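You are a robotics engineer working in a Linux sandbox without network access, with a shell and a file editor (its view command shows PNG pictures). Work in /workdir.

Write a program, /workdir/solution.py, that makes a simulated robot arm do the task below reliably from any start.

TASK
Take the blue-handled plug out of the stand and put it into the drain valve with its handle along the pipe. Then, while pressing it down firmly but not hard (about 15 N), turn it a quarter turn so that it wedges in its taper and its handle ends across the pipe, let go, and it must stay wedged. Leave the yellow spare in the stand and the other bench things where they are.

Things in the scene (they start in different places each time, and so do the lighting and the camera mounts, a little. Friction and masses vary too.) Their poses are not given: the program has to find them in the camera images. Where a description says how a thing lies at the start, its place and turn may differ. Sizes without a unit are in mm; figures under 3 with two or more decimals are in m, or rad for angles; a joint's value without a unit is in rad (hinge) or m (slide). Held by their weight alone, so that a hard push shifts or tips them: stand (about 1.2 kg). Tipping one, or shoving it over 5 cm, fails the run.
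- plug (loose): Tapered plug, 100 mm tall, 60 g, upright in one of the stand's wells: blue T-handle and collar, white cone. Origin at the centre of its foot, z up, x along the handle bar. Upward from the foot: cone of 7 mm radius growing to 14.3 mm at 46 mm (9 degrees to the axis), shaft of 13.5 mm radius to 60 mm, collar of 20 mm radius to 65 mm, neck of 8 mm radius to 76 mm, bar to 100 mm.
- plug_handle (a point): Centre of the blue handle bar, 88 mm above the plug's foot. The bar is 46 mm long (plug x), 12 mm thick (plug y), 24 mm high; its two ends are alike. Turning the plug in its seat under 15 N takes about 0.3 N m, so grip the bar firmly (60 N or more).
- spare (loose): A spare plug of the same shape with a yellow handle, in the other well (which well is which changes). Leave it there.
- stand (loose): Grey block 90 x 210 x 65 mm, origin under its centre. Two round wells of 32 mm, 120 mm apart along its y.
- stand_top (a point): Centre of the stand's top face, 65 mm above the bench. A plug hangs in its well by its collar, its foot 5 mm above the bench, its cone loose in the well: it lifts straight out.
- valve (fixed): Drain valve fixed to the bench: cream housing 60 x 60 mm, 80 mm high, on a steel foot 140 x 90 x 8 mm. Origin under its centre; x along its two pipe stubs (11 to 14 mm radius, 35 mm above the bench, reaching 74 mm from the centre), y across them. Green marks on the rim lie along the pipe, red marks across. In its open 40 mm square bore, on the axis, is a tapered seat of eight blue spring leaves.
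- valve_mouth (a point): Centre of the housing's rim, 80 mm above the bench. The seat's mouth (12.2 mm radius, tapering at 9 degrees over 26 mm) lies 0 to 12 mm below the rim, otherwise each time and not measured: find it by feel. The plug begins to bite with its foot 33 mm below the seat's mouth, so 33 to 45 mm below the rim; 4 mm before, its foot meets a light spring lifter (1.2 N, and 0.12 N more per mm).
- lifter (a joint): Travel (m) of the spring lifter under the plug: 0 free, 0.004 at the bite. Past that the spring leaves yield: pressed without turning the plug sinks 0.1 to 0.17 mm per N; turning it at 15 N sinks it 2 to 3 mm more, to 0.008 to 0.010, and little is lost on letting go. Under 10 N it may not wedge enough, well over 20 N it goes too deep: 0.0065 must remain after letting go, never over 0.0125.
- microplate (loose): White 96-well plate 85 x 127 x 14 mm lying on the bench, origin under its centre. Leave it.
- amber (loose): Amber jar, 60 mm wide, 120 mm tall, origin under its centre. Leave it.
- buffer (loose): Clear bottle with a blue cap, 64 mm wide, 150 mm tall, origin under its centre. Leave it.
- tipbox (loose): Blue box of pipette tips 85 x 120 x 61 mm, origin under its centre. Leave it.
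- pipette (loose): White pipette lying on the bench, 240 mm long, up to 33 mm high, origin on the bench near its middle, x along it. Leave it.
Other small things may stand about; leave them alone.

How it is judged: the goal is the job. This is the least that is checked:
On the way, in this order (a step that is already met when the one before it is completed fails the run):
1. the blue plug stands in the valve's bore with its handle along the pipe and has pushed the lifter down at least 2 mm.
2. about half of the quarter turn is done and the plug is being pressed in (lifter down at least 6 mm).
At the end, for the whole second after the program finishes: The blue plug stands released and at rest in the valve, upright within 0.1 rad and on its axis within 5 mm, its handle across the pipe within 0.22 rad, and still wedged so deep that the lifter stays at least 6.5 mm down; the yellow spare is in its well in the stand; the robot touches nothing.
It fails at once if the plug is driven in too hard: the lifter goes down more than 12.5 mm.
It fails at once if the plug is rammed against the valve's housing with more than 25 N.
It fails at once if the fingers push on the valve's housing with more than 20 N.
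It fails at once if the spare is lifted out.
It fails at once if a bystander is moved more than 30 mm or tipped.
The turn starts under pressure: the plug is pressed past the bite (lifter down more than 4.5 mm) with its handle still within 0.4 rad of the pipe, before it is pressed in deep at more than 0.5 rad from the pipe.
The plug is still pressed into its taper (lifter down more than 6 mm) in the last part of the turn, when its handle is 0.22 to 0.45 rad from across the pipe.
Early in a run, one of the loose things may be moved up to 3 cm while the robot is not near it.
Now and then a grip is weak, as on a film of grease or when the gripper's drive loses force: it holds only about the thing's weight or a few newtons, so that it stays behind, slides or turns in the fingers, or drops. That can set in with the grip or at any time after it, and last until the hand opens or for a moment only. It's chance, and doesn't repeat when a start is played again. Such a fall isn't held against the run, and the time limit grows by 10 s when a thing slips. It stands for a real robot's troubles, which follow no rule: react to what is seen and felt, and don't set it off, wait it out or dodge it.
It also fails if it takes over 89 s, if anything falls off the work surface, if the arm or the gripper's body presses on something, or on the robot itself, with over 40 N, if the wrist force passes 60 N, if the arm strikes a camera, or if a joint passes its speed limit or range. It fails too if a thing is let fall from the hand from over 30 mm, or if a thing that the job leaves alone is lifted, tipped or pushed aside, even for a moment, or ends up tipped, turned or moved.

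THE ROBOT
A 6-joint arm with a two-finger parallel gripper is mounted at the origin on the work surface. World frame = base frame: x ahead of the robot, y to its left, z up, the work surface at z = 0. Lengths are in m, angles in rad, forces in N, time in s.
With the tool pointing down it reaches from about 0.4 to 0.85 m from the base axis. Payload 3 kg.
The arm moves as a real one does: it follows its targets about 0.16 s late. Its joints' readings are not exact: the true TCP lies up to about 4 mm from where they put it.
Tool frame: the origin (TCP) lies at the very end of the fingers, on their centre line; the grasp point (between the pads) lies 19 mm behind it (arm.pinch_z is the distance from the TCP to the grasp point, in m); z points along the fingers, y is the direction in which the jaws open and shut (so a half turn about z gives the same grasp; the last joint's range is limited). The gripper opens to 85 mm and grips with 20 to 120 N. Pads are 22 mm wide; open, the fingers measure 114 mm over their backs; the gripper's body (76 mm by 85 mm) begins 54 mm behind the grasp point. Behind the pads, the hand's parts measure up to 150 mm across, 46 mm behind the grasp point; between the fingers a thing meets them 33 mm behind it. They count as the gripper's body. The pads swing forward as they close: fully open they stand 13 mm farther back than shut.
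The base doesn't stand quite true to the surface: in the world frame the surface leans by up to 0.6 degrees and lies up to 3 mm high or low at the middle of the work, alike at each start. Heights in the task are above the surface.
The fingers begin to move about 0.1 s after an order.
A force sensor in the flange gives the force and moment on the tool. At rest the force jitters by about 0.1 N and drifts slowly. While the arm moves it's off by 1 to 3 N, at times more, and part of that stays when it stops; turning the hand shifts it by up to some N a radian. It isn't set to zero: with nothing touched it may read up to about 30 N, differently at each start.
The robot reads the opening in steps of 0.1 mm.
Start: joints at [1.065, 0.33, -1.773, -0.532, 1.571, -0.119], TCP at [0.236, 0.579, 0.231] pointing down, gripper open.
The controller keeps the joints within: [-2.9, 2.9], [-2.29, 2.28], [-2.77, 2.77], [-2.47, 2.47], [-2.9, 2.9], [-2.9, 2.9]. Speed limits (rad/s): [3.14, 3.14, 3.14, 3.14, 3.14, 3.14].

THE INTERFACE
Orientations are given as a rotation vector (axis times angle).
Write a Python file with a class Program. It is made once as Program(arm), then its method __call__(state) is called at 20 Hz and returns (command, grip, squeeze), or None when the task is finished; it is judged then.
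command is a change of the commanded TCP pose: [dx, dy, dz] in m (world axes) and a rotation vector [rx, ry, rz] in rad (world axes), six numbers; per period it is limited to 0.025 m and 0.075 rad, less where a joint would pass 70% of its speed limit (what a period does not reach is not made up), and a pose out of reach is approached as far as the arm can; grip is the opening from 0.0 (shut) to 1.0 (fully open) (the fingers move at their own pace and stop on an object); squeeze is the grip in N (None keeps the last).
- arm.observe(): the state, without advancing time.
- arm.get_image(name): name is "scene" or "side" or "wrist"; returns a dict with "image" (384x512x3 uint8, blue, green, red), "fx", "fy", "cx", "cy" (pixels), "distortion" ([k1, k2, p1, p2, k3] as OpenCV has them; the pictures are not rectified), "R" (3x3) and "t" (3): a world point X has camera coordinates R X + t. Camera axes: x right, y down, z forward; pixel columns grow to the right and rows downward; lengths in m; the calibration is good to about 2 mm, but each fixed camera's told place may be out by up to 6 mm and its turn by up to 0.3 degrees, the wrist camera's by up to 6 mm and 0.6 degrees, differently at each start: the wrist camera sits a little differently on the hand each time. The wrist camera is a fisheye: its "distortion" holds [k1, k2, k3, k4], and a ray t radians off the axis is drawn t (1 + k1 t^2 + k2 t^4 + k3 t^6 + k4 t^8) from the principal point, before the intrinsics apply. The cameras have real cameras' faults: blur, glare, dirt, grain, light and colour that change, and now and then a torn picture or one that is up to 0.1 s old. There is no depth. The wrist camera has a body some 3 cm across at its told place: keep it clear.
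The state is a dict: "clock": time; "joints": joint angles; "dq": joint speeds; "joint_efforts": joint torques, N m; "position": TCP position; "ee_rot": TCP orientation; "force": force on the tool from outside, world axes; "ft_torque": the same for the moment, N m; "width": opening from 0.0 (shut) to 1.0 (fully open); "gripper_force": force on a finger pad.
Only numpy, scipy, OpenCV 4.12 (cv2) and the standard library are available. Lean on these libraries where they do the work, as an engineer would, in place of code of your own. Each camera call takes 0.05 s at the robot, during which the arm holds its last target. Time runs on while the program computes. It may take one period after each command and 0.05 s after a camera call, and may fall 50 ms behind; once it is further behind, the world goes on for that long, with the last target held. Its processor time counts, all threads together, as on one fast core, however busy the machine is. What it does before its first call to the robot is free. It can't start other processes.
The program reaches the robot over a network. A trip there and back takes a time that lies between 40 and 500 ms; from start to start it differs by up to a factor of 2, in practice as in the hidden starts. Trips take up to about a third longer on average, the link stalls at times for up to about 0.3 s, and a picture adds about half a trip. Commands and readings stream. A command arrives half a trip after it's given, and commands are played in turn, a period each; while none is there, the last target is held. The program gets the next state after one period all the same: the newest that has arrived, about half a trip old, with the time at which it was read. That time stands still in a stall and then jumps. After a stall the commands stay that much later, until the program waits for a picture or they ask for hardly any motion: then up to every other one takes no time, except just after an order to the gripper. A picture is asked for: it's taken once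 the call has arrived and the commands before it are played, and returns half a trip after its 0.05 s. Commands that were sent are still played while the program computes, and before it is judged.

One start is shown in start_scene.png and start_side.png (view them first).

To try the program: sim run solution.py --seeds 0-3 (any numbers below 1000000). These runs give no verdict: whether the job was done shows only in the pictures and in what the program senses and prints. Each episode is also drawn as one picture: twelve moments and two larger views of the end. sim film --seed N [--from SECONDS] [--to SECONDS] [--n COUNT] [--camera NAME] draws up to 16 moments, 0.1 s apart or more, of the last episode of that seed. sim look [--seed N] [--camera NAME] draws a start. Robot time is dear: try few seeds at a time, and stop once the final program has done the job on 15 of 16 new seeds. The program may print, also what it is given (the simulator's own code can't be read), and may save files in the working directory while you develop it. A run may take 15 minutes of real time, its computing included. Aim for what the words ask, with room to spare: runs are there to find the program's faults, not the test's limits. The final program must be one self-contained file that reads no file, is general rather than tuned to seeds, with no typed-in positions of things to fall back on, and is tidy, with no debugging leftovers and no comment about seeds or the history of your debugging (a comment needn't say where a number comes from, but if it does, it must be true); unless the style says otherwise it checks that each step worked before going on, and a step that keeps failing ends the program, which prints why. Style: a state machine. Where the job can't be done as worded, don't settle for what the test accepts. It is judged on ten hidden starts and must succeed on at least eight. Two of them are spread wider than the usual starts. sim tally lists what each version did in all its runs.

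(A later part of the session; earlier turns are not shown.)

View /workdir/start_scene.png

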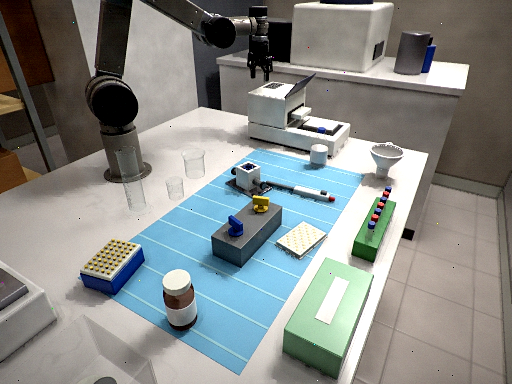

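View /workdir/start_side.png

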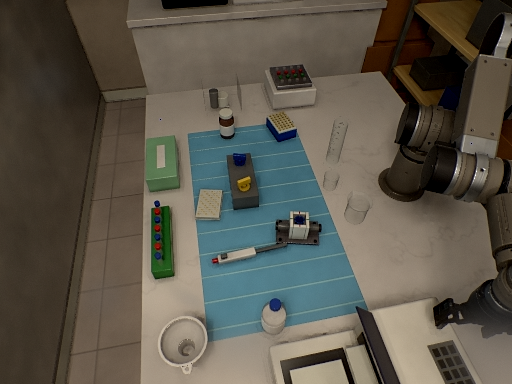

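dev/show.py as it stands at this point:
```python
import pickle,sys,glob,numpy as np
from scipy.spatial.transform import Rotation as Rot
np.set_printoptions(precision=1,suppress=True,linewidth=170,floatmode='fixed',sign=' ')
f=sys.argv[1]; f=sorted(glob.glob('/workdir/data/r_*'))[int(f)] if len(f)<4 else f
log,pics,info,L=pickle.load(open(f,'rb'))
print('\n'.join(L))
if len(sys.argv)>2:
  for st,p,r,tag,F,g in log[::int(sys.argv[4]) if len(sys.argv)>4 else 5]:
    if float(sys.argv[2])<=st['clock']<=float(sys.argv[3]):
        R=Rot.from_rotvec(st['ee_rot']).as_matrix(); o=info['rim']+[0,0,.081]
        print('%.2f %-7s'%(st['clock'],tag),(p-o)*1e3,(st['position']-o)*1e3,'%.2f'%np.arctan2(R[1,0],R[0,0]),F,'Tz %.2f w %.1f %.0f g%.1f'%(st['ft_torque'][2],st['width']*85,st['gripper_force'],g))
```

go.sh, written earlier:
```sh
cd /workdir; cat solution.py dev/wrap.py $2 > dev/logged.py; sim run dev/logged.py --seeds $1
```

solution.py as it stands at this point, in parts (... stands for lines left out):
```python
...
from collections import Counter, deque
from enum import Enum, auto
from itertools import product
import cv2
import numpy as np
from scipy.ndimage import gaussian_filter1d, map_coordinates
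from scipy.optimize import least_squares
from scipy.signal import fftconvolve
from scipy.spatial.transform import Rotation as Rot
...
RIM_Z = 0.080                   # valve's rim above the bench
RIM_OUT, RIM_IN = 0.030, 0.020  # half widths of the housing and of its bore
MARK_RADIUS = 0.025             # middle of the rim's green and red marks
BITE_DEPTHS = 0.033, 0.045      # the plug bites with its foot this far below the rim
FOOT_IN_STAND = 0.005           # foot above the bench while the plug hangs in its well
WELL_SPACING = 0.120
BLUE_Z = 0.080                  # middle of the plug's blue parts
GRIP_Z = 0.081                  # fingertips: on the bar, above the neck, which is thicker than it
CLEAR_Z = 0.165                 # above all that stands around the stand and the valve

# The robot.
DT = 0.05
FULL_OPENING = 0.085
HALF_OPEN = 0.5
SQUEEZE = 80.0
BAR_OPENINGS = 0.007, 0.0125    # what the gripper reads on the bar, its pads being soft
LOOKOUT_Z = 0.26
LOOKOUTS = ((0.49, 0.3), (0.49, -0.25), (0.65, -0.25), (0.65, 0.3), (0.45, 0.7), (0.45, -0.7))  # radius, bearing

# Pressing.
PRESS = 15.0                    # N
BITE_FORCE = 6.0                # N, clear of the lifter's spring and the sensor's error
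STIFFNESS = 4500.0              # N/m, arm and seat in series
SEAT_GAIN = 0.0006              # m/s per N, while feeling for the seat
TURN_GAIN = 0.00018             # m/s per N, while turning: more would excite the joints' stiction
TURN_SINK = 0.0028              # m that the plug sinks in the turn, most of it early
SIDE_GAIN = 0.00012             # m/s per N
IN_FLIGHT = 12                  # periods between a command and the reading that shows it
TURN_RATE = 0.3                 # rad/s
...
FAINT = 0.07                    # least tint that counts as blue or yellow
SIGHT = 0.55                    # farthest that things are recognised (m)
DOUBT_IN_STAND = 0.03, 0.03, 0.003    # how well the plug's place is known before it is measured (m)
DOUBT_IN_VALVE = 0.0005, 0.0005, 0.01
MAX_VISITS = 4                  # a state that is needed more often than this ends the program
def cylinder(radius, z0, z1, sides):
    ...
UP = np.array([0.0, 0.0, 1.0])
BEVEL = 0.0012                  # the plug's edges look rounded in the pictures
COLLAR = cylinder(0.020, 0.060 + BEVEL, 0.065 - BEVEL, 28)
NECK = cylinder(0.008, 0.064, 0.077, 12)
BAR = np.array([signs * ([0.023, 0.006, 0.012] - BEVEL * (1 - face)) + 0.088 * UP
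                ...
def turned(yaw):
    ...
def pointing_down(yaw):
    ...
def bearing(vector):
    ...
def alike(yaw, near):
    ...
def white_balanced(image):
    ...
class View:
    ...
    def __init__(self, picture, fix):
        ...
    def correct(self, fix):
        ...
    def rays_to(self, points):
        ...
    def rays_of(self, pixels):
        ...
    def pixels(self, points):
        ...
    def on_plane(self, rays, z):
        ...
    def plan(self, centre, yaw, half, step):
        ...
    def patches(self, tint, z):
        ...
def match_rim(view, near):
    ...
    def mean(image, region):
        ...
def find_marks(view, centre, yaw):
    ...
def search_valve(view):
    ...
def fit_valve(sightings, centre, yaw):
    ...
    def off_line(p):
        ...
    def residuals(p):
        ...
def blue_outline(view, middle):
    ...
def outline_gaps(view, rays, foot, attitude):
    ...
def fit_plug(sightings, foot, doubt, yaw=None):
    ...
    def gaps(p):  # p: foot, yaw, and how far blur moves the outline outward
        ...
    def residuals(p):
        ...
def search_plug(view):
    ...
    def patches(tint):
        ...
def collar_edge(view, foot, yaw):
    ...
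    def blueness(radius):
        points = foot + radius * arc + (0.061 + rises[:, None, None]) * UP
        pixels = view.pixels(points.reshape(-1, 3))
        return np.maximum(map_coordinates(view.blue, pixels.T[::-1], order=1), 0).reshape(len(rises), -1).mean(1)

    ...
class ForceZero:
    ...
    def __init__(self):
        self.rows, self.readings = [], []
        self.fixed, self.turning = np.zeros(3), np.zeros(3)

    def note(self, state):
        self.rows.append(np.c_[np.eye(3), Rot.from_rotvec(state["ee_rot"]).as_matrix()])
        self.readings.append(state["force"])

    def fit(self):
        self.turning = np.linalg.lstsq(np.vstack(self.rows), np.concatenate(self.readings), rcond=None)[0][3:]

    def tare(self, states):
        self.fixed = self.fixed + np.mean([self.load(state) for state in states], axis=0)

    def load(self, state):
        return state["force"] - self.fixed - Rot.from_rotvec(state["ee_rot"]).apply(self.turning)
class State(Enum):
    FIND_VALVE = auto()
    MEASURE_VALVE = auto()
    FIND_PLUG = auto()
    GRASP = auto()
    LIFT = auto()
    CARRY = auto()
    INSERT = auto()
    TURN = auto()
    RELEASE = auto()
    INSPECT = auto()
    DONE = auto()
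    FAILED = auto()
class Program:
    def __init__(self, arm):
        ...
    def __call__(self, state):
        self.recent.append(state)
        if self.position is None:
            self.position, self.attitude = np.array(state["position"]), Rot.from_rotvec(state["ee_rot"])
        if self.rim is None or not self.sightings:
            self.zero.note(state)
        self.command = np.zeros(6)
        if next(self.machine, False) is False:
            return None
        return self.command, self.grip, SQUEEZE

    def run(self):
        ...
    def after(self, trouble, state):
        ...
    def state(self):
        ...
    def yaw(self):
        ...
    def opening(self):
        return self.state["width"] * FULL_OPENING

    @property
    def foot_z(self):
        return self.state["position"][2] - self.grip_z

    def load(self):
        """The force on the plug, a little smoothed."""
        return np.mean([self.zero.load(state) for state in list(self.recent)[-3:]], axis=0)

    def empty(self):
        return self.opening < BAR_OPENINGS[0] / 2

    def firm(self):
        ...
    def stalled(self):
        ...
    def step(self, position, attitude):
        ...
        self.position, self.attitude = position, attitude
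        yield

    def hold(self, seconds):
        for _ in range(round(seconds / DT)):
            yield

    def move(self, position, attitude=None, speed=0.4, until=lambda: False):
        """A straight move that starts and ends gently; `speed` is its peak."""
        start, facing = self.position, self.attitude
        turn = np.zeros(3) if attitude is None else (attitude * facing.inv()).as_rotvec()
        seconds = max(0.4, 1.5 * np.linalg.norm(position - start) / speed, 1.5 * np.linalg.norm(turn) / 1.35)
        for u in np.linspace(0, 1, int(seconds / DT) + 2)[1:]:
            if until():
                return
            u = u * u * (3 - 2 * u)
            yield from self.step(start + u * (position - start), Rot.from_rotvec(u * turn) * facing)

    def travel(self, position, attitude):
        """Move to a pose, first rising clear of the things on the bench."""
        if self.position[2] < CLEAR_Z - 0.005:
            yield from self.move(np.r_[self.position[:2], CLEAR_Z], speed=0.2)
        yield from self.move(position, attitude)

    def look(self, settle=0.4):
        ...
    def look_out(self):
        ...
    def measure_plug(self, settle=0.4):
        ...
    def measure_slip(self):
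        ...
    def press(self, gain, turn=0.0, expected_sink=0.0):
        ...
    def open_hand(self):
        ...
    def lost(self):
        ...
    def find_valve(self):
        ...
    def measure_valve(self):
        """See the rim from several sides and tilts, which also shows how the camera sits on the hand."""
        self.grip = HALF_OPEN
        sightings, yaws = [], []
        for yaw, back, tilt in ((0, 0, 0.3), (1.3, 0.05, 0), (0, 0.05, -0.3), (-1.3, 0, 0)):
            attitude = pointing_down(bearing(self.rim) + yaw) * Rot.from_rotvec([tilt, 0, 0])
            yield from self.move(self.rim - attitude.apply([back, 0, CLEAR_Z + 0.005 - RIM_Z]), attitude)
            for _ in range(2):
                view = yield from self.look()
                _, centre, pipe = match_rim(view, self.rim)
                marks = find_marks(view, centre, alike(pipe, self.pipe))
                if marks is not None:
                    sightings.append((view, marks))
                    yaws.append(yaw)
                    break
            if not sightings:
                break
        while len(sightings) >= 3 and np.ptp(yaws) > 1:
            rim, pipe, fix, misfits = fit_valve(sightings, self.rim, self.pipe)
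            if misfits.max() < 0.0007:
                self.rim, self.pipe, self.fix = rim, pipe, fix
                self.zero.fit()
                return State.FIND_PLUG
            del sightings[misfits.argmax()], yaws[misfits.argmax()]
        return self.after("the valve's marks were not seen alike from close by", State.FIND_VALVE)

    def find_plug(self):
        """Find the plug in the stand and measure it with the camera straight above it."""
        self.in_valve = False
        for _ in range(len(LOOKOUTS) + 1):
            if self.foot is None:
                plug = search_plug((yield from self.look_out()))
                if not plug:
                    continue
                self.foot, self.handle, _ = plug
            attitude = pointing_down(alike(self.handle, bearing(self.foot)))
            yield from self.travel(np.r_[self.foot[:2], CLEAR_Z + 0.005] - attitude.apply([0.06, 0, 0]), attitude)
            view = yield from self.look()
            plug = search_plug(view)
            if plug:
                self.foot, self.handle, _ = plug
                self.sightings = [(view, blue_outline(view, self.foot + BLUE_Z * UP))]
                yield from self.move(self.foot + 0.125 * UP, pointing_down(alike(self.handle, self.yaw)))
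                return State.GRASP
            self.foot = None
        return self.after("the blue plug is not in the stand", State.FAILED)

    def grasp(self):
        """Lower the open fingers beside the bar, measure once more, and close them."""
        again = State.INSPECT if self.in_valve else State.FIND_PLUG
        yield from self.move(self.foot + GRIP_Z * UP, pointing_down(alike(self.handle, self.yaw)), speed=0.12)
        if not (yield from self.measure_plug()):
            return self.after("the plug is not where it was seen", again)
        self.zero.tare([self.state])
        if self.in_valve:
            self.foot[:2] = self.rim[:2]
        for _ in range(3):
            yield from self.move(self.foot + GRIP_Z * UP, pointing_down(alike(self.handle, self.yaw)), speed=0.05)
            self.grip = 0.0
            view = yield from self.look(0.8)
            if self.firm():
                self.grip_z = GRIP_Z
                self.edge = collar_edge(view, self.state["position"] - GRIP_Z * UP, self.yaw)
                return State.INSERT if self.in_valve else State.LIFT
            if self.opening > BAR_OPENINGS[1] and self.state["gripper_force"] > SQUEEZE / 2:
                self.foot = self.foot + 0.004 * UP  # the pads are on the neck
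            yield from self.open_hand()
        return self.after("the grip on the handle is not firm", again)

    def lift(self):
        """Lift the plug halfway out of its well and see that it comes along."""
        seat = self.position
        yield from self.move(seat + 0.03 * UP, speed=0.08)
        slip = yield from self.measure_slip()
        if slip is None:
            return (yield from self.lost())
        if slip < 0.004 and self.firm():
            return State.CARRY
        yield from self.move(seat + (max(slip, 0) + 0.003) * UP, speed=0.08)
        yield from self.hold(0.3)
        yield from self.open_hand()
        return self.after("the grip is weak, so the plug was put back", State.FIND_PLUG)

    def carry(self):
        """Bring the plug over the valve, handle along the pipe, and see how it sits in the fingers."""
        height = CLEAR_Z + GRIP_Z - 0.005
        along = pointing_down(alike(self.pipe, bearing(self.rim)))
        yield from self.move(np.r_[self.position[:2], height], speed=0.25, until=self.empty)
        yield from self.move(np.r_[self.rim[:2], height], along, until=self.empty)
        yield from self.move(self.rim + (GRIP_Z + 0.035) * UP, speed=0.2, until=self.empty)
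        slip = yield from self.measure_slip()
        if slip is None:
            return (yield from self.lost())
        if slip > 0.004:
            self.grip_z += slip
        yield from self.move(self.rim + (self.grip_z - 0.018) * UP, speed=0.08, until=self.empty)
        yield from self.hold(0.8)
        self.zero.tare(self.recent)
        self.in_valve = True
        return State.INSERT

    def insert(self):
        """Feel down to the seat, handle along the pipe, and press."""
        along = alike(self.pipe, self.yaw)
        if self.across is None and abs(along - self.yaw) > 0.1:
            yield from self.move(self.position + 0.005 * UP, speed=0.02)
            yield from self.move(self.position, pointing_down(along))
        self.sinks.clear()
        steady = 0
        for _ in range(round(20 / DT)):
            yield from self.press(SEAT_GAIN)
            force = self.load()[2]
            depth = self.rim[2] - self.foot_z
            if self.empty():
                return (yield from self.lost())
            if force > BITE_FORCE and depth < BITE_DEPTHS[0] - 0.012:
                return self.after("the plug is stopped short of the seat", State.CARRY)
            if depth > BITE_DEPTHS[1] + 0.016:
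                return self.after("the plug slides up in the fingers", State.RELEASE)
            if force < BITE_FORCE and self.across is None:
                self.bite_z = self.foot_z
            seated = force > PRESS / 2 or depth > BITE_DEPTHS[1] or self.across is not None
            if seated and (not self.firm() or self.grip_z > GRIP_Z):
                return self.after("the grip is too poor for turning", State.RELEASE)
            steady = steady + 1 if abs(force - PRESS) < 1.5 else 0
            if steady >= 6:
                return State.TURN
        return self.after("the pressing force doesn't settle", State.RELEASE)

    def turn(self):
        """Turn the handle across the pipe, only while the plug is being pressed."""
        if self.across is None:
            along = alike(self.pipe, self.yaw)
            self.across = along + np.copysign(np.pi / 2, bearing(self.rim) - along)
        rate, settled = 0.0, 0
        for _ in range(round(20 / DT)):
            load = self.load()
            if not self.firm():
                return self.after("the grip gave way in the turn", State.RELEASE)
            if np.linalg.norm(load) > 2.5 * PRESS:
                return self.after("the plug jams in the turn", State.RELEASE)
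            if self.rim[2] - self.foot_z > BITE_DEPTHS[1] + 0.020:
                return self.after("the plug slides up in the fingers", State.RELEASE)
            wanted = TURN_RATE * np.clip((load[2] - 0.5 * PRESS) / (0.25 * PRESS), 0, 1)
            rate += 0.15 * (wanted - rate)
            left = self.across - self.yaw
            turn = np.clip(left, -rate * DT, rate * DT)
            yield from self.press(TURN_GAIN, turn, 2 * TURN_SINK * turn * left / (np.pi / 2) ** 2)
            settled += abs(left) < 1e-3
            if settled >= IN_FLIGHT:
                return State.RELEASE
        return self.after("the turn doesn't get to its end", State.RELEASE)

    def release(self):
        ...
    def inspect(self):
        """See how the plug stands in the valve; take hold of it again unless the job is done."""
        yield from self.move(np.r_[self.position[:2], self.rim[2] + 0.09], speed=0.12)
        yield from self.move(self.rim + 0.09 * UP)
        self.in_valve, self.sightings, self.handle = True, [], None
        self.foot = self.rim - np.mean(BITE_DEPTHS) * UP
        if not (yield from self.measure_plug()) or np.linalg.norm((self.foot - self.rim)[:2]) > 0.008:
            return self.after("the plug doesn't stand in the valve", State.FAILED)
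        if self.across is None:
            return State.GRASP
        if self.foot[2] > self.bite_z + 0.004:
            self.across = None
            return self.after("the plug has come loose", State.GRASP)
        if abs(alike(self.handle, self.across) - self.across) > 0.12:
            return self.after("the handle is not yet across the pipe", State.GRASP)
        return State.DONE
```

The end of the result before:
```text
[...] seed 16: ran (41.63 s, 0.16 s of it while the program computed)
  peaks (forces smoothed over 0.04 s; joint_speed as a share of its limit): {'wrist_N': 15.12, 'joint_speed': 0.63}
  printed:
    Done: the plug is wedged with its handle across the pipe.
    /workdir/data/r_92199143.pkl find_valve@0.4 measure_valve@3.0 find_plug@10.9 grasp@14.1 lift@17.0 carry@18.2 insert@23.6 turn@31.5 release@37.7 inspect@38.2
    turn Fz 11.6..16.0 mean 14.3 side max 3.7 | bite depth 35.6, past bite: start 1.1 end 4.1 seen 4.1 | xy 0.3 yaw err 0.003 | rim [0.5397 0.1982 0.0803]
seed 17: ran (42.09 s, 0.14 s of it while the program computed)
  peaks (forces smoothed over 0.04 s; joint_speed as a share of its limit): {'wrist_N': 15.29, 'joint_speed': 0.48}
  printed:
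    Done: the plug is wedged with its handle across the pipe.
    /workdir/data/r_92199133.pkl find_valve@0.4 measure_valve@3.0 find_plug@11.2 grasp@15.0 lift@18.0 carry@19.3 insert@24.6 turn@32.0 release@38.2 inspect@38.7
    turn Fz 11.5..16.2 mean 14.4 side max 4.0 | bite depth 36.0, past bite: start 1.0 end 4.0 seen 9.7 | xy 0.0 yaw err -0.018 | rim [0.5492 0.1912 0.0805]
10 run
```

```bash
cd /workdir; python3 dev/show.py data/r_92195982.pkl 30 37 2 | tail -70; python3 dev/show.py data/r_92196042.pkl 15 20 4; python3 dev/show.py data/r_92199133.pkl 17 39 10
```

```text
30.07 insert  [ -0.3   0.1 -39.3] [  0.7   0.3 -37.7] 0.32 [-3.3  1.0 13.5] Tz 0.11 w 10.1 80 g0.0
30.17 insert  [ -0.3   0.1 -39.4] [  0.7   0.4 -37.7] 0.32 [-3.2  0.9 13.5] Tz 0.12 w 10.1 80 g0.0
30.27 insert  [ -0.3   0.1 -39.4] [  0.6   0.4 -37.7] 0.32 [-3.1  0.8 13.8] Tz 0.11 w 10.1 80 g0.0
30.37 insert  [ -0.3   0.1 -39.4] [  0.6   0.4 -37.7] 0.32 [-3.0  1.0 13.7] Tz 0.13 w 10.1 80 g0.0
30.45 turn    [ -0.4   0.1 -39.5] [  0.6   0.4 -37.7] 0.32 [-3.0  1.0 13.9] Tz 0.12 w 10.1 80 g0.0
30.56 turn    [ -0.4   0.1 -39.5] [  0.6   0.4 -37.8] 0.32 [-2.9  1.0 13.5] Tz 0.14 w 10.1 80 g0.0
30.67 turn    [ -0.4   0.1 -39.6] [  0.6   0.3 -37.8] 0.32 [-2.8  1.1 13.8] Tz 0.13 w 10.1 80 g0.0
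30.77 turn    [ -0.4   0.1 -39.7] [  0.6   0.3 -37.8] 0.32 [-2.4  1.3 13.7] Tz 0.10 w 10.1 80 g0.0
30.87 turn    [ -0.5   0.1 -39.7] [  0.5   0.3 -37.8] 0.33 [-1.7  1.0 12.5] Tz 0.06 w 10.1 80 g0.0
30.98 turn    [ -0.5   0.1 -39.9] [  0.5   0.3 -37.9] 0.34 [-1.0  1.8 10.9] Tz 0.03 w 10.1 80 g0.0
31.07 turn    [ -0.5   0.1 -40.0] [  0.4   0.3 -37.9] 0.36 [-0.5  1.7 10.1] Tz 0.03 w 10.1 80 g0.0
31.17 turn    [ -0.5   0.1 -40.2] [  0.4   0.3 -38.0] 0.38 [-0.7  1.9  8.6] Tz 0.02 w 10.1 80 g0.0
31.27 turn    [ -0.5   0.2 -40.3] [  0.4   0.3 -38.1] 0.40 [-1.3  1.7 13.1] Tz 0.04 w 10.1 80 g0.0
31.37 turn    [ -0.5   0.2 -40.4] [  0.5   0.3 -38.3] 0.42 [-2.2  1.2 14.1] Tz 0.04 w 10.1 80 g0.0
31.47 turn    [ -0.5   0.2 -40.5] [  0.5   0.3 -38.4] 0.45 [-2.7  1.3 15.2] Tz 0.01 w 10.1 80 g0.0
31.56 turn    [ -0.5   0.2 -40.5] [  0.6   0.4 -38.5] 0.47 [-2.7  0.9 14.3] Tz 0.02 w 10.1 80 g0.0
31.66 turn    [ -0.5   0.2 -40.6] [  0.6   0.3 -38.6] 0.49 [-3.0  1.8 13.9] Tz -0.01 w 10.1 80 g0.0
31.76 turn    [ -0.6   0.2 -40.7] [  0.6   0.3 -38.7] 0.51 [-3.4  1.4 13.6] Tz -0.01 w 10.1 80 g0.0
31.87 turn    [ -0.6   0.2 -40.8] [  0.6   0.3 -38.8] 0.54 [-3.3  0.9 12.8] Tz -0.03 w 10.1 80 g0.0
31.97 turn    [ -0.6   0.2 -40.9] [  0.6   0.4 -38.9] 0.57 [-2.5  1.1 12.8] Tz -0.04 w 10.1 80 g0.0
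32.07 turn    [ -0.6   0.2 -41.1] [  0.6   0.3 -38.9] 0.59 [-3.1  1.1 12.7] Tz -0.05 w 10.1 80 g0.0
32.16 turn    [ -0.7   0.2 -41.2] [  0.6   0.4 -39.0] 0.62 [-3.9  1.4 12.5] Tz -0.06 w 10.1 80 g0.0
32.27 turn    [ -0.7   0.2 -41.3] [  0.6   0.3 -39.1] 0.65 [-4.3  1.1 12.6] Tz -0.06 w 10.1 80 g0.0
32.36 turn    [ -0.7   0.2 -41.4] [  0.6   0.3 -39.1] 0.68 [-2.9  1.2 14.8] Tz -0.06 w 10.1 80 g0.0
32.47 turn    [ -0.7   0.2 -41.4] [  0.5   0.3 -39.2] 0.71 [-2.2  1.6 13.8] Tz -0.09 w 10.1 80 g0.0
32.57 turn    [ -0.8   0.2 -41.5] [  0.4   0.3 -39.3] 0.74 [-2.1  2.0 12.9] Tz -0.10 w 10.1 80 g0.0
32.67 turn    [ -0.8   0.2 -41.6] [  0.4   0.3 -39.3] 0.77 [-1.4  1.9 11.6] Tz -0.10 w 10.1 80 g0.0
32.77 turn    [ -0.8   0.2 -41.7] [  0.3   0.3 -39.4] 0.79 [-0.5  1.8 11.5] Tz -0.11 w 10.1 80 g0.0
32.87 turn    [ -0.8   0.2 -41.9] [  0.3   0.3 -39.4] 0.82 [  0.1   2.3  11.1] Tz -0.13 w 10.1 80 g0.0
32.96 turn    [ -0.8   0.3 -42.0] [  0.4   0.3 -39.4] 0.84 [-2.5  1.5 16.8] Tz -0.10 w 10.1 81 g0.0
33.07 turn    [ -0.8   0.3 -42.0] [  0.4   0.3 -39.6] 0.88 [-2.7  1.4 17.8] Tz -0.10 w 10.1 81 g0.0
33.16 turn    [ -0.8   0.3 -42.0] [  0.5   0.3 -39.6] 0.90 [-3.4  0.8 18.0] Tz -0.10 w 10.1 81 g0.0
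33.27 turn    [ -0.8   0.3 -42.0] [  0.5   0.3 -39.7] 0.93 [-3.8  1.6 17.3] Tz -0.13 w 10.1 81 g0.0
33.38 turn    [ -0.9   0.3 -42.0] [  0.5   0.3 -39.8] 0.97 [-4.1  1.6 17.6] Tz -0.15 w 10.1 81 g0.0
33.46 turn    [ -0.9   0.3 -42.0] [  0.5   0.3 -39.9] 0.99 [-4.0  1.3 16.9] Tz -0.14 w 10.1 81 g0.0
33.58 turn    [ -0.9   0.3 -42.1] [  0.5   0.3 -40.0] 1.03 [-3.2  2.0 15.7] Tz -0.17 w 10.1 81 g0.0
33.67 turn    [ -1.0   0.3 -42.1] [  0.4   0.3 -40.0] 1.05 [-3.0  1.9 15.2] Tz -0.17 w 10.1 81 g0.0
33.77 turn    [ -1.0   0.3 -42.2] [  0.4   0.3 -40.1] 1.08 [-3.3  1.6 14.8] Tz -0.18 w 10.1 80 g0.0
33.87 turn    [ -1.0   0.3 -42.2] [  0.4   0.3 -40.1] 1.11 [-3.5  1.4 14.1] Tz -0.18 w 10.1 80 g0.0
33.97 turn    [ -1.1   0.3 -42.3] [  0.4   0.3 -40.1] 1.14 [-3.7  1.6 14.4] Tz -0.20 w 10.1 80 g0.0
34.06 turn    [ -1.1   0.3 -42.4] [  0.4   0.3 -40.1] 1.17 [-3.9  1.7 14.7] Tz -0.20 w 10.1 80 g0.0
34.17 turn    [ -1.1   0.3 -42.4] [  0.4   0.4 -40.2] 1.21 [-3.4  1.8 14.3] Tz -0.22 w 10.1 80 g0.0
34.27 turn    [ -1.1   0.3 -42.4] [  0.4   0.3 -40.2] 1.23 [-2.7  1.9 15.0] Tz -0.21 w 10.1 80 g0.0
34.37 turn    [ -1.2   0.3 -42.5] [  0.4   0.3 -40.2] 1.26 [-3.0  1.5 14.8] Tz -0.20 w 10.1 80 g0.0
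34.47 turn    [ -1.2   0.4 -42.5] [  0.4   0.3 -40.3] 1.29 [-3.2  1.9 14.7] Tz -0.23 w 10.1 80 g0.0
34.55 turn    [ -1.2   0.4 -42.5] [  0.4   0.3 -40.3] 1.32 [-2.8  1.9 14.2] Tz -0.22 w 10.1 80 g0.0
34.67 turn    [ -1.2   0.4 -42.6] [  0.3   0.3 -40.4] 1.35 [-2.2  2.9 17.0] Tz -0.24 w 10.1 81 g0.0
34.77 turn    [ -1.2   0.4 -42.6] [  0.3   0.3 -40.4] 1.38 [-1.1  2.2 15.7] Tz -0.24 w 10.1 81 g0.0
34.88 turn    [ -1.2   0.4 -42.6] [  0.2   0.3 -40.4] 1.41 [-0.9  2.6 14.7] Tz -0.24 w 10.1 81 g0.0
34.96 turn    [ -1.2   0.4 -42.6] [  0.2   0.3 -40.5] 1.44 [-0.9  2.6 14.8] Tz -0.24 w 10.1 80 g0.0
35.08 turn    [ -1.2   0.4 -42.6] [  0.2   0.3 -40.5] 1.47 [-0.8  2.4 14.1] Tz -0.26 w 10.1 80 g0.0
35.17 turn    [ -1.2   0.5 -42.7] [  0.1   0.3 -40.5] 1.50 [-1.2  2.8 14.4] Tz -0.25 w 10.1 80 g0.0
35.27 turn    [ -1.2   0.5 -42.7] [  0.1   0.3 -40.5] 1.53 [-0.5  3.1 13.7] Tz -0.27 w 10.1 80 g0.0
35.37 turn    [ -1.2   0.5 -42.8] [  0.2   0.2 -40.5] 1.56 [-0.9  2.6 12.8] Tz -0.26 w 10.1 80 g0.0
35.46 turn    [ -1.2   0.5 -42.8] [  0.1   0.3 -40.5] 1.59 [-1.1  2.8 12.7] Tz -0.27 w 10.1 80 g0.0
35.57 turn    [ -1.2   0.6 -42.9] [  0.1   0.2 -40.5] 1.62 [-0.9  2.6 11.9] Tz -0.28 w 10.1 80 g0.0
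35.67 turn    [ -1.2   0.6 -42.9] [  0.1   0.2 -40.5] 1.65 [-0.8  3.2 12.4] Tz -0.28 w 10.1 80 g0.0
35.77 turn    [ -1.2   0.6 -42.9] [  0.1   0.2 -40.6] 1.68 [-1.2  2.9 12.1] Tz -0.29 w 10.1 80 g0.0
35.88 turn    [ -1.2   0.6 -43.0] [  0.1   0.2 -40.5] 1.71 [-1.8  2.9 11.9] Tz -0.28 w 10.1 80 g0.0
35.97 turn    [ -1.3   0.6 -43.0] [  0.1   0.2 -40.6] 1.74 [-2.4  3.4 13.1] Tz -0.31 w 10.1 80 g0.0
36.08 turn    [ -1.3   0.7 -43.0] [  0.2   0.3 -40.7] 1.77 [-1.1  2.6 20.9] Tz -0.29 w 10.1 81 g0.0
36.17 turn    [ -1.3   0.7 -42.9] [  0.1   0.3 -40.8] 1.80 [-0.5  3.0 21.3] Tz -0.29 w 10.1 81 g0.0
36.27 turn    [ -1.3   0.7 -42.8] [ -0.0   0.6 -40.8] 1.83 [ 0.2 -0.9 20.9] Tz -0.30 w 10.1 81 g0.0
36.38 turn    [ -1.3   0.7 -42.7] [ -0.0   0.6 -40.8] 1.86 [ 0.5 -0.9 19.8] Tz -0.30 w 10.1 81 g0.0
36.45 turn    [ -1.3   0.7 -42.6] [ -0.1   0.6 -40.9] 1.88 [ 0.1 -1.4 18.3] Tz -0.31 w 10.1 81 g0.0
36.45 turn    [ -1.3   0.7 -42.6] [ -0.1   0.6 -40.9] 1.88 [ 0.1 -1.4 18.3] Tz -0.31 w 10.1 81 g0.0
36.65 turn    [ -1.3   0.7 -42.6] [ -0.0   0.6 -40.8] 1.89 [ 0.4 -0.9 17.5] Tz -0.31 w 10.1 81 g0.0
36.77 release [ -1.3   0.7 -42.6] [ -0.1   0.6 -40.9] 1.89 [ 0.7 -0.9 17.4] Tz -0.30 w 10.1 81 g0.5
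36.88 release [ -1.3   0.7 -42.6] [ -0.1   0.6 -40.9] 1.89 [ 0.6 -1.0 17.3] Tz -0.31 w 10.1 81 g0.5
36.97 release [ -1.3   0.7 -42.6] [ -0.1   0.6 -40.9] 1.89 [ 0.7 -0.8 17.3] Tz -0.31 w 10.1 81 g0.5
find_valve@0.4
fit_plug (array([ 0.4412, -0.0161,  0.0047]), 0.6739223641093979, 0.00042457565217067977)
measure_valve@2.9
fit_valve (array([0.5806, 0.0729, 0.079 ]), 3.07303887951997, array([-0.002 , -0.0015, -0.0053, -0.0049,  0.004 ,  0.0013]), array([0.0002, 0.0002, 0.0001, 0.0002]))
find_plug@10.8
fit_plug (array([ 0.4449, -0.0204,  0.0052]), 0.6143602863689883, 0.00024307221896889336)
grasp@14.0
fit_plug (array([ 0.445 , -0.0209,  0.0031]), 0.6113709318234223, 0.00046176758637468874)
collar_edge (0.0020000000000000226, 0.16708693)
lift@18.7
collar_edge (0.002500000000000023, 0.16218035)
carry@19.9
collar_edge (0.0030000000000000235, 0.13998485)
insert@24.3
turn@32.9
release@39.2
inspect@39.6
fit_plug (array([0.5811, 0.0728, 0.038 ]), 1.5099666910548164, 0.00035597729806364776)
15.37 grasp   [-135.7  -93.4  -74.3] [-135.4  -93.1  -73.0] 0.61 [ 0.1 -0.3  0.2] Tz 0.05 w 42.5 0 g0.5
15.57 grasp   [-135.7  -93.7  -75.6] [-135.5  -93.0  -73.3] 0.61 [-0.0 -0.4  0.2] Tz 0.06 w 42.5 0 g0.5
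15.77 grasp   [-135.7  -93.8  -75.9] [-135.4  -93.1  -74.3] 0.61 [ 0.3 -0.6  0.3] Tz 0.09 w 42.5 0 g0.0
15.97 grasp   [-135.7  -93.8  -75.9] [-135.4  -93.1  -75.2] 0.61 [-0.2 -0.8  0.2] Tz 0.05 w 37.8 0 g0.0
16.17 grasp   [-135.7  -93.8  -75.9] [-135.3  -93.1  -75.2] 0.61 [-1.3 -0.7  7.5] Tz 0.05 w 10.2 79 g0.0
16.37 grasp   [-135.7  -93.8  -75.9] [-135.2  -93.1  -75.1] 0.61 [-0.8 -0.3  4.1] Tz 0.06 w 10.2 79 g0.0
16.77 grasp   [-135.7  -93.8  -75.9] [-135.2  -93.1  -75.1] 0.61 [-0.3 -0.7 -0.2] Tz 0.05 w 12.0 2 g0.5
16.98 grasp   [-135.7  -93.8  -75.9] [-135.3  -93.1  -75.1] 0.61 [-0.3 -0.6 -0.1] Tz 0.05 w 12.0 2 g0.5
17.18 grasp   [-135.7  -93.8  -75.9] [-135.2  -93.1  -75.1] 0.61 [-0.5 -0.6  0.3] Tz 0.05 w 38.8 0 g0.5
17.38 grasp   [-135.7  -93.8  -75.9] [-135.3  -93.1  -75.1] 0.61 [-0.5 -0.5  0.2] Tz 0.05 w 42.5 0 g0.5
17.57 grasp   [-135.7  -93.8  -75.9] [-135.3  -93.1  -75.1] 0.61 [-0.3 -0.3 -0.0] Tz 0.05 w 42.5 0 g0.5
17.78 grasp   [-135.7  -93.8  -75.9] [-135.3  -93.1  -75.1] 0.61 [-0.4 -0.5  0.1] Tz 0.03 w 42.5 0 g0.0
17.98 grasp   [-135.7  -93.8  -75.9] [-135.3  -93.1  -75.1] 0.61 [-0.3 -0.6  0.0] Tz 0.03 w 24.3 0 g0.0
18.18 grasp   [-135.7  -93.8  -75.9] [-135.1  -93.1  -75.0] 0.61 [-2.0 -0.9 17.8] Tz 0.03 w 10.2 80 g0.0
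18.37 grasp   [-135.7  -93.8  -75.9] [-135.1  -93.1  -75.0] 0.61 [-1.8 -0.7 18.0] Tz 0.02 w 10.2 80 g0.0
18.78 lift    [-135.7  -93.8  -71.2] [-135.2  -93.1  -75.0] 0.61 [-2.1 -0.7 17.8] Tz 0.03 w 10.2 80 g0.0
18.98 lift    [-135.7  -93.8  -57.2] [-135.2  -93.1  -75.0] 0.61 [-1.0 -0.8 13.8] Tz 0.02 w 10.2 79 g0.0
19.18 lift    [-135.7  -93.8  -46.5] [-139.0  -92.6  -69.9] 0.61 [ 0.9 -0.7 -1.1] Tz 0.04 w 10.2 78 g0.0
19.38 lift    [-135.7  -93.8  -45.9] [-139.8  -92.7  -56.8] 0.61 [ 0.0 -0.8 -0.9] Tz 0.06 w 10.2 78 g0.0
19.58 lift    [-135.7  -93.8  -45.9] [-137.4  -93.2  -48.2] 0.61 [-0.1 -0.1 -0.6] Tz 0.05 w 10.2 78 g0.0
19.99 carry   [-135.7  -93.8  -26.1] [-135.7  -93.6  -45.5] 0.61 [-0.7 -0.5 -0.6] Tz 0.02 w 10.2 78 g0.0
find_valve@0.4
measure_valve@3.0
fit_valve (array([0.5492, 0.1912, 0.0805]), 2.983131643924301, array([ 0.0002, -0.0003, -0.002 , -0.0012, -0.0007, -0.0058]), array([0.0001, 0.0001, 0.0002, 0.0002]))
find_plug@11.2
fit_plug (array([ 0.4524, -0.1997,  0.0047]), -0.40800332334196376, 0.00029603809045722807)
fit_plug (array([ 0.4526, -0.1991,  0.0047]), 2.7058345276268003, 0.0002884873424339581)
grasp@15.0
fit_plug (array([ 0.4526, -0.1992,  0.0043]), 2.6914887006163393, 0.0003480071257114364)
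collar_edge (0.0030000000000000235, 0.17365652)
lift@18.0
collar_edge (0.0030000000000000235, 0.1764408)
carry@19.3
collar_edge (-0.0004999999999999796, 0.14978951)
insert@24.6
turn@32.0
release@38.2
inspect@38.7
fit_plug (array([0.5492, 0.1912, 0.0347]), 1.394067049232144, 0.0002459249760892619)
17.12 grasp   [ -96.6 -390.4  -76.2] [ -96.2 -390.2  -75.5] -0.45 [-0.2 -0.0 -0.3] Tz 0.36 w 42.5 0 g0.0
17.62 grasp   [ -96.6 -390.4  -76.2] [ -96.1 -390.2  -75.4] -0.45 [-0.3 -0.4  1.1] Tz 0.36 w 10.1 79 g0.0
18.45 lift    [ -96.6 -390.4  -50.9] [ -96.3 -390.1  -75.4] -0.45 [ 1.3 -1.9  5.5] Tz 0.35 w 10.1 79 g0.0
18.95 lift    [ -96.6 -390.4  -46.2] [ -97.1 -389.6  -48.4] -0.45 [-0.4 -0.0 -1.1] Tz 0.35 w 10.1 78 g0.0
19.78 carry   [ -96.6 -390.4   39.7] [ -96.5 -390.0  -38.3] -0.45 [-0.4 -0.1 -2.2] Tz 0.37 w 10.1 78 g0.0
20.28 carry   [ -92.2 -372.6   79.5] [ -95.7 -390.5   57.3] -0.45 [ 1.0  0.2  1.1] Tz 0.37 w 9.7 84 g0.0
20.79 carry   [ -55.3 -223.5   79.5] [ -83.5 -353.3   84.4] -0.42 [-1.4 -1.2  0.4] Tz 0.33 w 9.7 84 g0.0
21.26 carry   [-12.6 -50.7  79.5] [ -48.6 -201.7   84.1] -0.31 [-1.3 -0.3 -1.3] Tz 0.41 w 9.7 84 g0.0
21.79 carry   [  0.0   0.0  68.0] [ -7.2 -31.3  84.9] -0.18 [-1.2  0.3 -0.2] Tz 0.42 w 9.7 84 g0.0
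22.29 carry   [  0.0   0.0  35.0] [  2.3   0.6  58.4] -0.16 [-0.4 -0.0 -0.8] Tz 0.42 w 9.7 84 g0.0
23.10 carry   [  0.0   0.0  20.1] [  0.2   0.4  35.7] -0.16 [-0.4 -0.2 -0.3] Tz 0.43 w 9.7 84 g0.0
23.62 carry   [  0.0   0.0 -14.8] [  0.3   0.1  16.3] -0.16 [-0.6 -0.7 -0.7] Tz 0.45 w 9.7 84 g0.0
24.13 carry   [  0.0   0.0 -18.0] [  0.2   0.1 -15.7] -0.16 [-0.0 -0.2 -0.9] Tz 0.42 w 9.7 84 g0.0
24.62 insert  [  0.0   0.0 -18.3] [  0.3   0.1 -17.4] -0.16 [ 0.0  0.1  0.1] Tz 0.44 w 9.7 84 g0.0
25.11 insert  [  0.0   0.0 -20.4] [  0.3   0.1 -18.0] -0.16 [-0.0  0.4  0.2] Tz 0.42 w 9.7 84 g0.0
25.62 insert  [  0.0   0.0 -22.0] [  0.3   0.1 -20.0] -0.16 [ 0.1  0.4 -0.2] Tz 0.42 w 9.7 84 g0.0
26.13 insert  [  0.0   0.0 -23.8] [  0.2   0.1 -21.8] -0.16 [ 0.2 -0.1 -0.6] Tz 0.44 w 9.7 84 g0.0
26.63 insert  [  0.0   0.0 -25.7] [  0.2   0.1 -23.6] -0.16 [ 0.5  0.3 -0.6] Tz 0.44 w 9.7 84 g0.0
27.13 insert  [  0.0   0.0 -27.4] [  0.2   0.1 -25.4] -0.16 [ 0.4  0.2 -0.6] Tz 0.42 w 9.7 84 g0.0
27.63 insert  [  0.0   0.0 -29.1] [  0.2   0.1 -27.2] -0.16 [ 0.2  0.2 -0.3] Tz 0.44 w 9.7 84 g0.0
28.12 insert  [  0.0   0.0 -30.9] [  0.2   0.3 -28.9] -0.16 [-0.0  0.3 -0.0] Tz 0.42 w 9.7 84 g0.0
28.62 insert  [  0.0   0.0 -32.6] [  0.2   0.4 -30.6] -0.16 [-0.1  0.6 -0.5] Tz 0.43 w 9.7 84 g0.0
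29.13 insert  [  0.0   0.0 -34.3] [  0.2   0.3 -32.3] -0.16 [ 0.2  0.3  0.8] Tz 0.44 w 9.7 84 g0.0
29.62 insert  [  0.0   0.0 -35.5] [  0.2   0.4 -33.7] -0.16 [ 1.0 -0.7  1.9] Tz 0.45 w 9.7 84 g0.0
30.13 insert  [  0.0  -0.0 -37.1] [  0.3   0.3 -35.0] -0.16 [ 1.3 -1.0  2.8] Tz 0.44 w 9.7 84 g0.0
30.62 insert  [  0.0  -0.0 -38.1] [  0.5   0.3 -36.2] -0.16 [ 0.5 -1.6  7.7] Tz 0.44 w 9.7 85 g0.0
31.13 insert  [  0.0  -0.1 -38.4] [  0.7   0.3 -36.8] -0.16 [-2.0 -2.9 12.1] Tz 0.44 w 9.7 85 g0.0
31.62 insert  [ -0.1  -0.2 -38.6] [  0.8   0.4 -37.0] -0.16 [-2.8 -3.1 13.4] Tz 0.44 w 9.7 86 g0.0
32.13 turn    [ -0.2  -0.3 -38.8] [  0.7   0.3 -37.0] -0.16 [-2.6 -3.1 13.9] Tz 0.43 w 9.7 86 g0.0
32.62 turn    [ -0.3  -0.5 -39.2] [  0.6   0.3 -37.3] -0.13 [-1.0 -2.3 12.7] Tz 0.38 w 9.7 86 g0.0
33.13 turn    [ -0.3  -0.5 -39.9] [  0.5   0.3 -37.7] -0.02 [-0.7 -1.5 12.3] Tz 0.32 w 9.7 86 g0.0
33.62 turn    [ -0.3  -0.6 -40.3] [  0.6   0.4 -38.2] 0.13 [-1.8 -1.3 14.2] Tz 0.32 w 9.7 86 g0.0
34.13 turn    [ -0.3  -0.6 -40.7] [  0.6   0.3 -38.6] 0.28 [-1.7 -1.3 14.5] Tz 0.30 w 9.7 86 g0.0
34.62 turn    [ -0.4  -0.6 -41.1] [  0.6   0.4 -38.9] 0.42 [-1.5 -1.2 14.5] Tz 0.27 w 9.7 86 g0.0
35.13 turn    [ -0.4  -0.6 -41.3] [  0.6   0.4 -39.2] 0.58 [-1.9 -0.9 16.1] Tz 0.24 w 9.7 86 g0.0
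35.63 turn    [ -0.5  -0.6 -41.5] [  0.5   0.3 -39.4] 0.73 [-1.4 -0.6 15.3] Tz 0.19 w 9.7 86 g0.0
36.11 turn    [ -0.5  -0.6 -41.7] [  0.5   0.3 -39.6] 0.87 [-1.8 -0.4 14.8] Tz 0.15 w 9.7 86 g0.0
36.61 turn    [ -0.6  -0.6 -41.8] [  0.5   0.3 -39.7] 1.02 [-1.3  0.0 14.9] Tz 0.11 w 9.7 86 g0.0
37.12 turn    [ -0.6  -0.6 -41.9] [  0.4   0.3 -39.9] 1.17 [-0.9  0.3 14.7] Tz 0.06 w 9.7 86 g0.0
37.62 turn    [ -0.6  -0.6 -41.9] [  0.4   0.3 -40.0] 1.32 [-1.2  0.4 13.9] Tz -0.01 w 9.7 86 g0.0
38.12 turn    [ -0.6  -0.6 -41.9] [  0.4   0.3 -40.0] 1.41 [-1.4  0.6 14.8] Tz 0.02 w 9.7 86 g0.0
38.63 release [ -0.6  -0.6 -41.9] [ -0.7   0.1 -41.5] 1.41 [-0.1  0.6  0.1] Tz 0.24 w 30.4 0 g0.5
```

```bash
cd /workdir/dev; cat > t10.py <<'E'
import pickle,glob,sys
sys.path.insert(0,'/workdir')
from solution import *
np.set_printoptions(precision=1,suppress=True,linewidth=170,legacy='1.25',floatmode='fixed',sign=' ')
for f in sorted(glob.glob('/workdir/data/r_*')):
    log,pics,I,L=pickle.load(open(f,'rb'))
    i=[p[0] for p in pics].index('lift'); out=[];con=[]
    for mode in (0,1):
        o=[]
        for p in pics[i-1:i+2]:
            v=View(p[2],I['fix'])
            if mode: v.blue=v.blue_amount
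            o.append(collar_edge(v,p[3]['position']-.081*UP,bearing(Rot.from_rotvec(p[5]).apply([1,0,0]))))
        o=np.array(o); out.append(np.r_[o[0,0],o[1:,0]-o[0,0]]*1e3); con.append(o[1:,1]/o[0,1])
    H=[l[0] for l in log if l[3] in('lift','carry','insert','turn')]
    w=np.array([s['width']*85 for s in H]); g=np.array([s['gripper_force'] for s in H])
    print(f[-12:],*out,*con,np.r_[w.min(),w.max(),g.min()],I['fix'][3:]*1e3)
E
python3 t10.py
```

```text
92189376.pkl [ 2.0  1.0  2.5] [ 3.0  0.0  0.5] [ 1.0  1.1] [ 1.2  1.2] [ 10.2  10.2  78.5] [-1.0  2.1 -4.4]
92189387.pkl [ 1.5 -0.5  1.0] [ 2.0 -1.0 -0.5] [ 1.0  0.9] [ 1.0  1.1] [ 10.1  10.1  78.6] [ 0.4  5.2  0.2]
92192282.pkl [ 0.5  1.0  2.5] [ 2.0 -0.5  0.0] [ 1.0  1.1] [ 1.0  0.9] [ 10.2  10.2  79.1] [-1.1  0.0  1.2]
92192334.pkl [ 2.0  1.0  2.0] [ 3.0  0.0  0.5] [ 1.0  1.1] [ 1.2  1.2] [ 10.2  10.2  78.5] [-1.0  2.1 -4.3]
92192367.pkl [ 1.5  0.5  2.5] [ 2.0  0.0  0.5] [ 0.9  0.9] [ 1.0  1.0] [ 10.2  10.2  78.2] [ 0.6 -2.6 -0.7]
92195903.pkl [ 1.0  0.5  2.5] [ 2.0  0.0  1.0] [ 1.0  1.1] [ 1.1  1.0] [ 10.2  10.2  78.4] [-2.3  3.2 -2.9]
92195982.pkl [ 2.5  0.0 -0.5] [ 3.5 -0.5 -2.0] [ 1.0  0.8] [ 1.1  1.0] [ 10.1  10.1  78.2] [ 1.1  1.5 -3.4]
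92196042.pkl [ 2.0  0.5  1.0] [ 2.5  0.0  0.0] [ 1.0  0.9] [ 1.0  0.8] [ 10.2  10.2  78.0] [-4.9  4.0  1.3]
92196076.pkl [ 1.0  0.5  2.5] [ 3.0 -1.0 -0.5] [ 1.1  1.2] [ 1.1  1.1] [ 10.2  10.2  78.3] [ 1.2  5.5  1.1]
92197622.pkl [ 1.0  0.5  2.0] [ 1.5  0.0  0.5] [ 0.9  1.1] [ 1.0  1.2] [ 10.1  10.1  78.6] [ 0.0  4.0 -1.9]
92197665.pkl [ 2.5  0.5  2.5] [ 3.5 -1.0  1.0] [ 1.0  1.2] [ 1.1  1.2] [ 10.1  10.1  78.7] [ 1.9  1.8 -4.2]
92197760.pkl [ 0.5  0.0  2.0] [ 1.5 -0.5  0.5] [ 0.9  1.2] [ 1.1  1.4] [ 10.1  10.2  78.5] [-6.0  2.3 -4.7]
92197763.pkl [ 1.5  0.0  2.0] [ 2.0  0.0  0.0] [ 0.9  1.1] [ 1.0  1.4] [ 10.2  10.2  78.7] [-1.4  0.9 -5.4]
92199133.pkl [ 3.0  0.0 -3.5] [ 4.0 -1.0 -5.5] [ 1.0  0.9] [ 1.0  1.0] [  9.7  11.8   4.8] [-1.2 -0.7 -5.8]
92199143.pkl [ 1.5  0.0  1.0] [ 3.0 -0.5 -1.0] [ 1.1  1.3] [ 1.1  1.7] [ 10.2  10.2  78.6] [-1.5  5.3 -4.1]
```

```bash
cd /workdir; python3 - <<'E'
s=open('solution.py').read()
def rep(a,b,n=1):
    global s
    assert s.count(a)>=1,a
    s=s.replace(a,b)
rep("np.maximum(map_coordinates(view.blue, pixels.T[::-1], order=1), 0).reshape(len(rises), -1).mean(1)","np.maximum(map_coordinates(view.blue_amount, pixels.T[::-1], order=1), 0).reshape(len(rises), -1).mean(1)")
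rep('''        if self.rim is None or not self.sightings:
            self.zero.note(state)
''','''        self.zero.note(state)
''')
rep('''    def fit(self):
''','''    def fit(self):
        """Find the turning part from the readings so far, which must all have been free of contact."""
''')
rep('''        if slip > 0.004:
            self.grip_z += slip
''','''        self.grip_z = GRIP_Z + (slip if slip > MAX_SLIP else 0)
''')
rep("if slip < 0.004 and self.firm()","if slip < MAX_SLIP and self.firm()")
rep("LOOKOUT_Z = 0.26\n","MAX_SLIP = 0.004                # a plug that slid farther in the fingers is gripped anew\nLEAST_REACH = 0.40\nLOOKOUT_Z = 0.26\n")
rep('''        yield from self.hold(0.8)
        self.zero.tare(self.recent)
''','''        yield from self.settle()
        self.zero.tare(self.recent)
''')
rep('''    def move(self, position''','''    def settle(self):
        """Wait until the readings show the arm at rest where it was sent."""
        for _ in range(round(1.5 / DT)):
            yield
            if np.linalg.norm(self.state["position"] - self.position) < 0.002:
                break
        yield from self.hold(0.35)

    def move(self, position''')
rep('''        """Move to a pose, first rising clear of the things on the bench."""
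''','''        """Move to a viewing pose, first rising clear of the things on the bench."""
        outward = max(1.0, LEAST_REACH / np.linalg.norm(position[:2]))
''')
rep('''        yield from self.move(position, attitude)

    def look(''','''        yield from self.move(position * [outward, outward, 1], attitude)

    def look(''')
rep("((0, 0, 0.3), (1.3, 0.05, 0), (0, 0.05, -0.3), (-1.3, 0, 0))","((0, 0, 0.3), (1.3, 0.05, 0), (0, 0, -0.3), (-1.3, 0.05, 0))")
rep('''    def load(self):
''','''    def hand_yaw(self, direction):
        """The hand's yaw along a two-ended thing: little turning, and well within the last joint's range."""
        return alike(direction, (self.yaw + bearing(self.position)) / 2)

    def load(self):
''')
rep("alike(self.handle, self.yaw)","self.hand_yaw(self.handle)")
rep('''        along = alike(self.pipe, self.yaw)
        if self.across is None and abs(along - self.yaw) > 0.1:
            yield from self.move(self.position + 0.005 * UP, speed=0.02)
            yield from self.move(self.position, pointing_down(along))
''','''        along = self.hand_yaw(self.pipe)
        if self.across is None:
            if abs(along - self.yaw) > 0.1:
                yield from self.move(self.position + 0.008 * UP, speed=0.02)
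                yield from self.move(self.position, pointing_down(along))
                yield from self.settle()
            self.bite_z = self.foot_z
''')
rep("along = alike(self.pipe, self.yaw)","along = self.hand_yaw(self.pipe)")
rep("self.bite_z + 0.004","self.bite_z + 0.002")
rep('''        yield from self.hold(0.3)
        yield from self.open_hand()''','''        yield from self.settle()
        yield from self.open_hand()''')
open('solution.py','w').write(s)
E
cat > dev/f1.py <<'E'


_Q = Program
class Program(_Q):
    """faults: stays behind at first lift; weak in the carry; weak in mid-turn"""
    def __call__(s, st):
        r = super().__call__(st)
        if r is None: return r
        c, g, q = r
        n = lambda t: sum(l.startswith(t) for l in s.line)
        if s.tag == 'lift' and n('lift') == 1 and g == 0 and st['position'][2] < 0.11: g = 0.19
        if n('carry') == 1 and n('release') == 0: q = 20
        if s.tag == 'turn' and n('turn') == 1 and s.across is not None and abs(s.across - s.yaw) < 0.9: q = 20
        return c, g, q
E
cat > dev/f2.py <<'E'


_Q = Program
class Program(_Q):
    """faults: first grip 8 mm too low (neck); plug falls out 15 mm inside the bore"""
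    k = 0
    def measure_plug(s, *a):
        ok = yield from super().measure_plug(*a)
        if s.tag == 'grasp' and len([l for l in s.line if l.startswith('grasp')]) == 1: s.foot = s.foot - 0.008 * UP
        return ok
    def __call__(s, st):
        r = super().__call__(st)
        if r is None: return r
        c, g, q = r
        if s.tag == 'insert' and s.k < 14: s.k += 1; g = 0.3
        return c, g, q
E
bash dev/go.sh 17 dev/f1.py; bash dev/go.sh 8 dev/f2.py; python3 - <<'E'
import pickle,glob,numpy as np
np.set_printoptions(precision=2,suppress=True)
Q=np.array([l[0]['joints'] for f in glob.glob('/workdir/data/r_*') for l in pickle.load(open(f,'rb'))[0]]); print(Q.min(0),Q.max(0))
E
```

```text
seed 17: ran (50.04 s, 0.23 s of it while the program computed)
  peaks (forces smoothed over 0.04 s; joint_speed as a share of its limit): {'wrist_N': 19.87, 'joint_speed': 0.48}
  printed:
    20.1 s: the plug slipped out of the fingers; next FIND_PLUG
    Done: the plug is wedged with its handle across the pipe.
    /workdir/data/r_92201344.pkl find_valve@0.4 measure_valve@3.0 find_plug@11.2 grasp@15.3 lift@18.3 find_plug@20.1 grasp@22.3 lift@25.3 carry@26.6 insert@31.7 turn@40.0 release@46.1 inspect@46.6
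    turn Fz 11.3..16.0 mean 14.4 side max 4.8 | bite depth 39.8, past bite: start 1.0 end 4.0 seen 5.3 | xy 0.0 yaw err -0.041 | rim [0.5492 0.1913 0.0809]
seed 17 drawn, picture: /workdir/pics/film_27_17.png
1 run
seed 8: ran (36.45 s, 0.15 s of it while the program computed)
  peaks (forces smoothed over 0.04 s; joint_speed as a share of its limit): {'wrist_N': 15.0, 'joint_speed': 0.51}
  printed:
    Done: the plug is wedged with its handle across the pipe.
    /workdir/data/r_92202296.pkl find_valve@0.4 measure_valve@3.0 find_plug@10.9 grasp@13.5 lift@16.5 carry@17.9 insert@22.7 turn@26.6 release@32.8 inspect@33.3
    turn Fz 11.8..15.6 mean 14.0 side max 5.7 | bite depth 24.2, past bite: start 0.8 end 3.9 seen 18.9 | xy 0.0 yaw err -0.029 | rim [0.4015 0.1801 0.0823]
seed 8 drawn, picture: /workdir/pics/film_28_8.png
1 run
[-0.67 -0.2  -2.62 -1.31  1.27 -1.67] [ 1.07  0.69 -1.58 -0.39  1.86  1.26]
```

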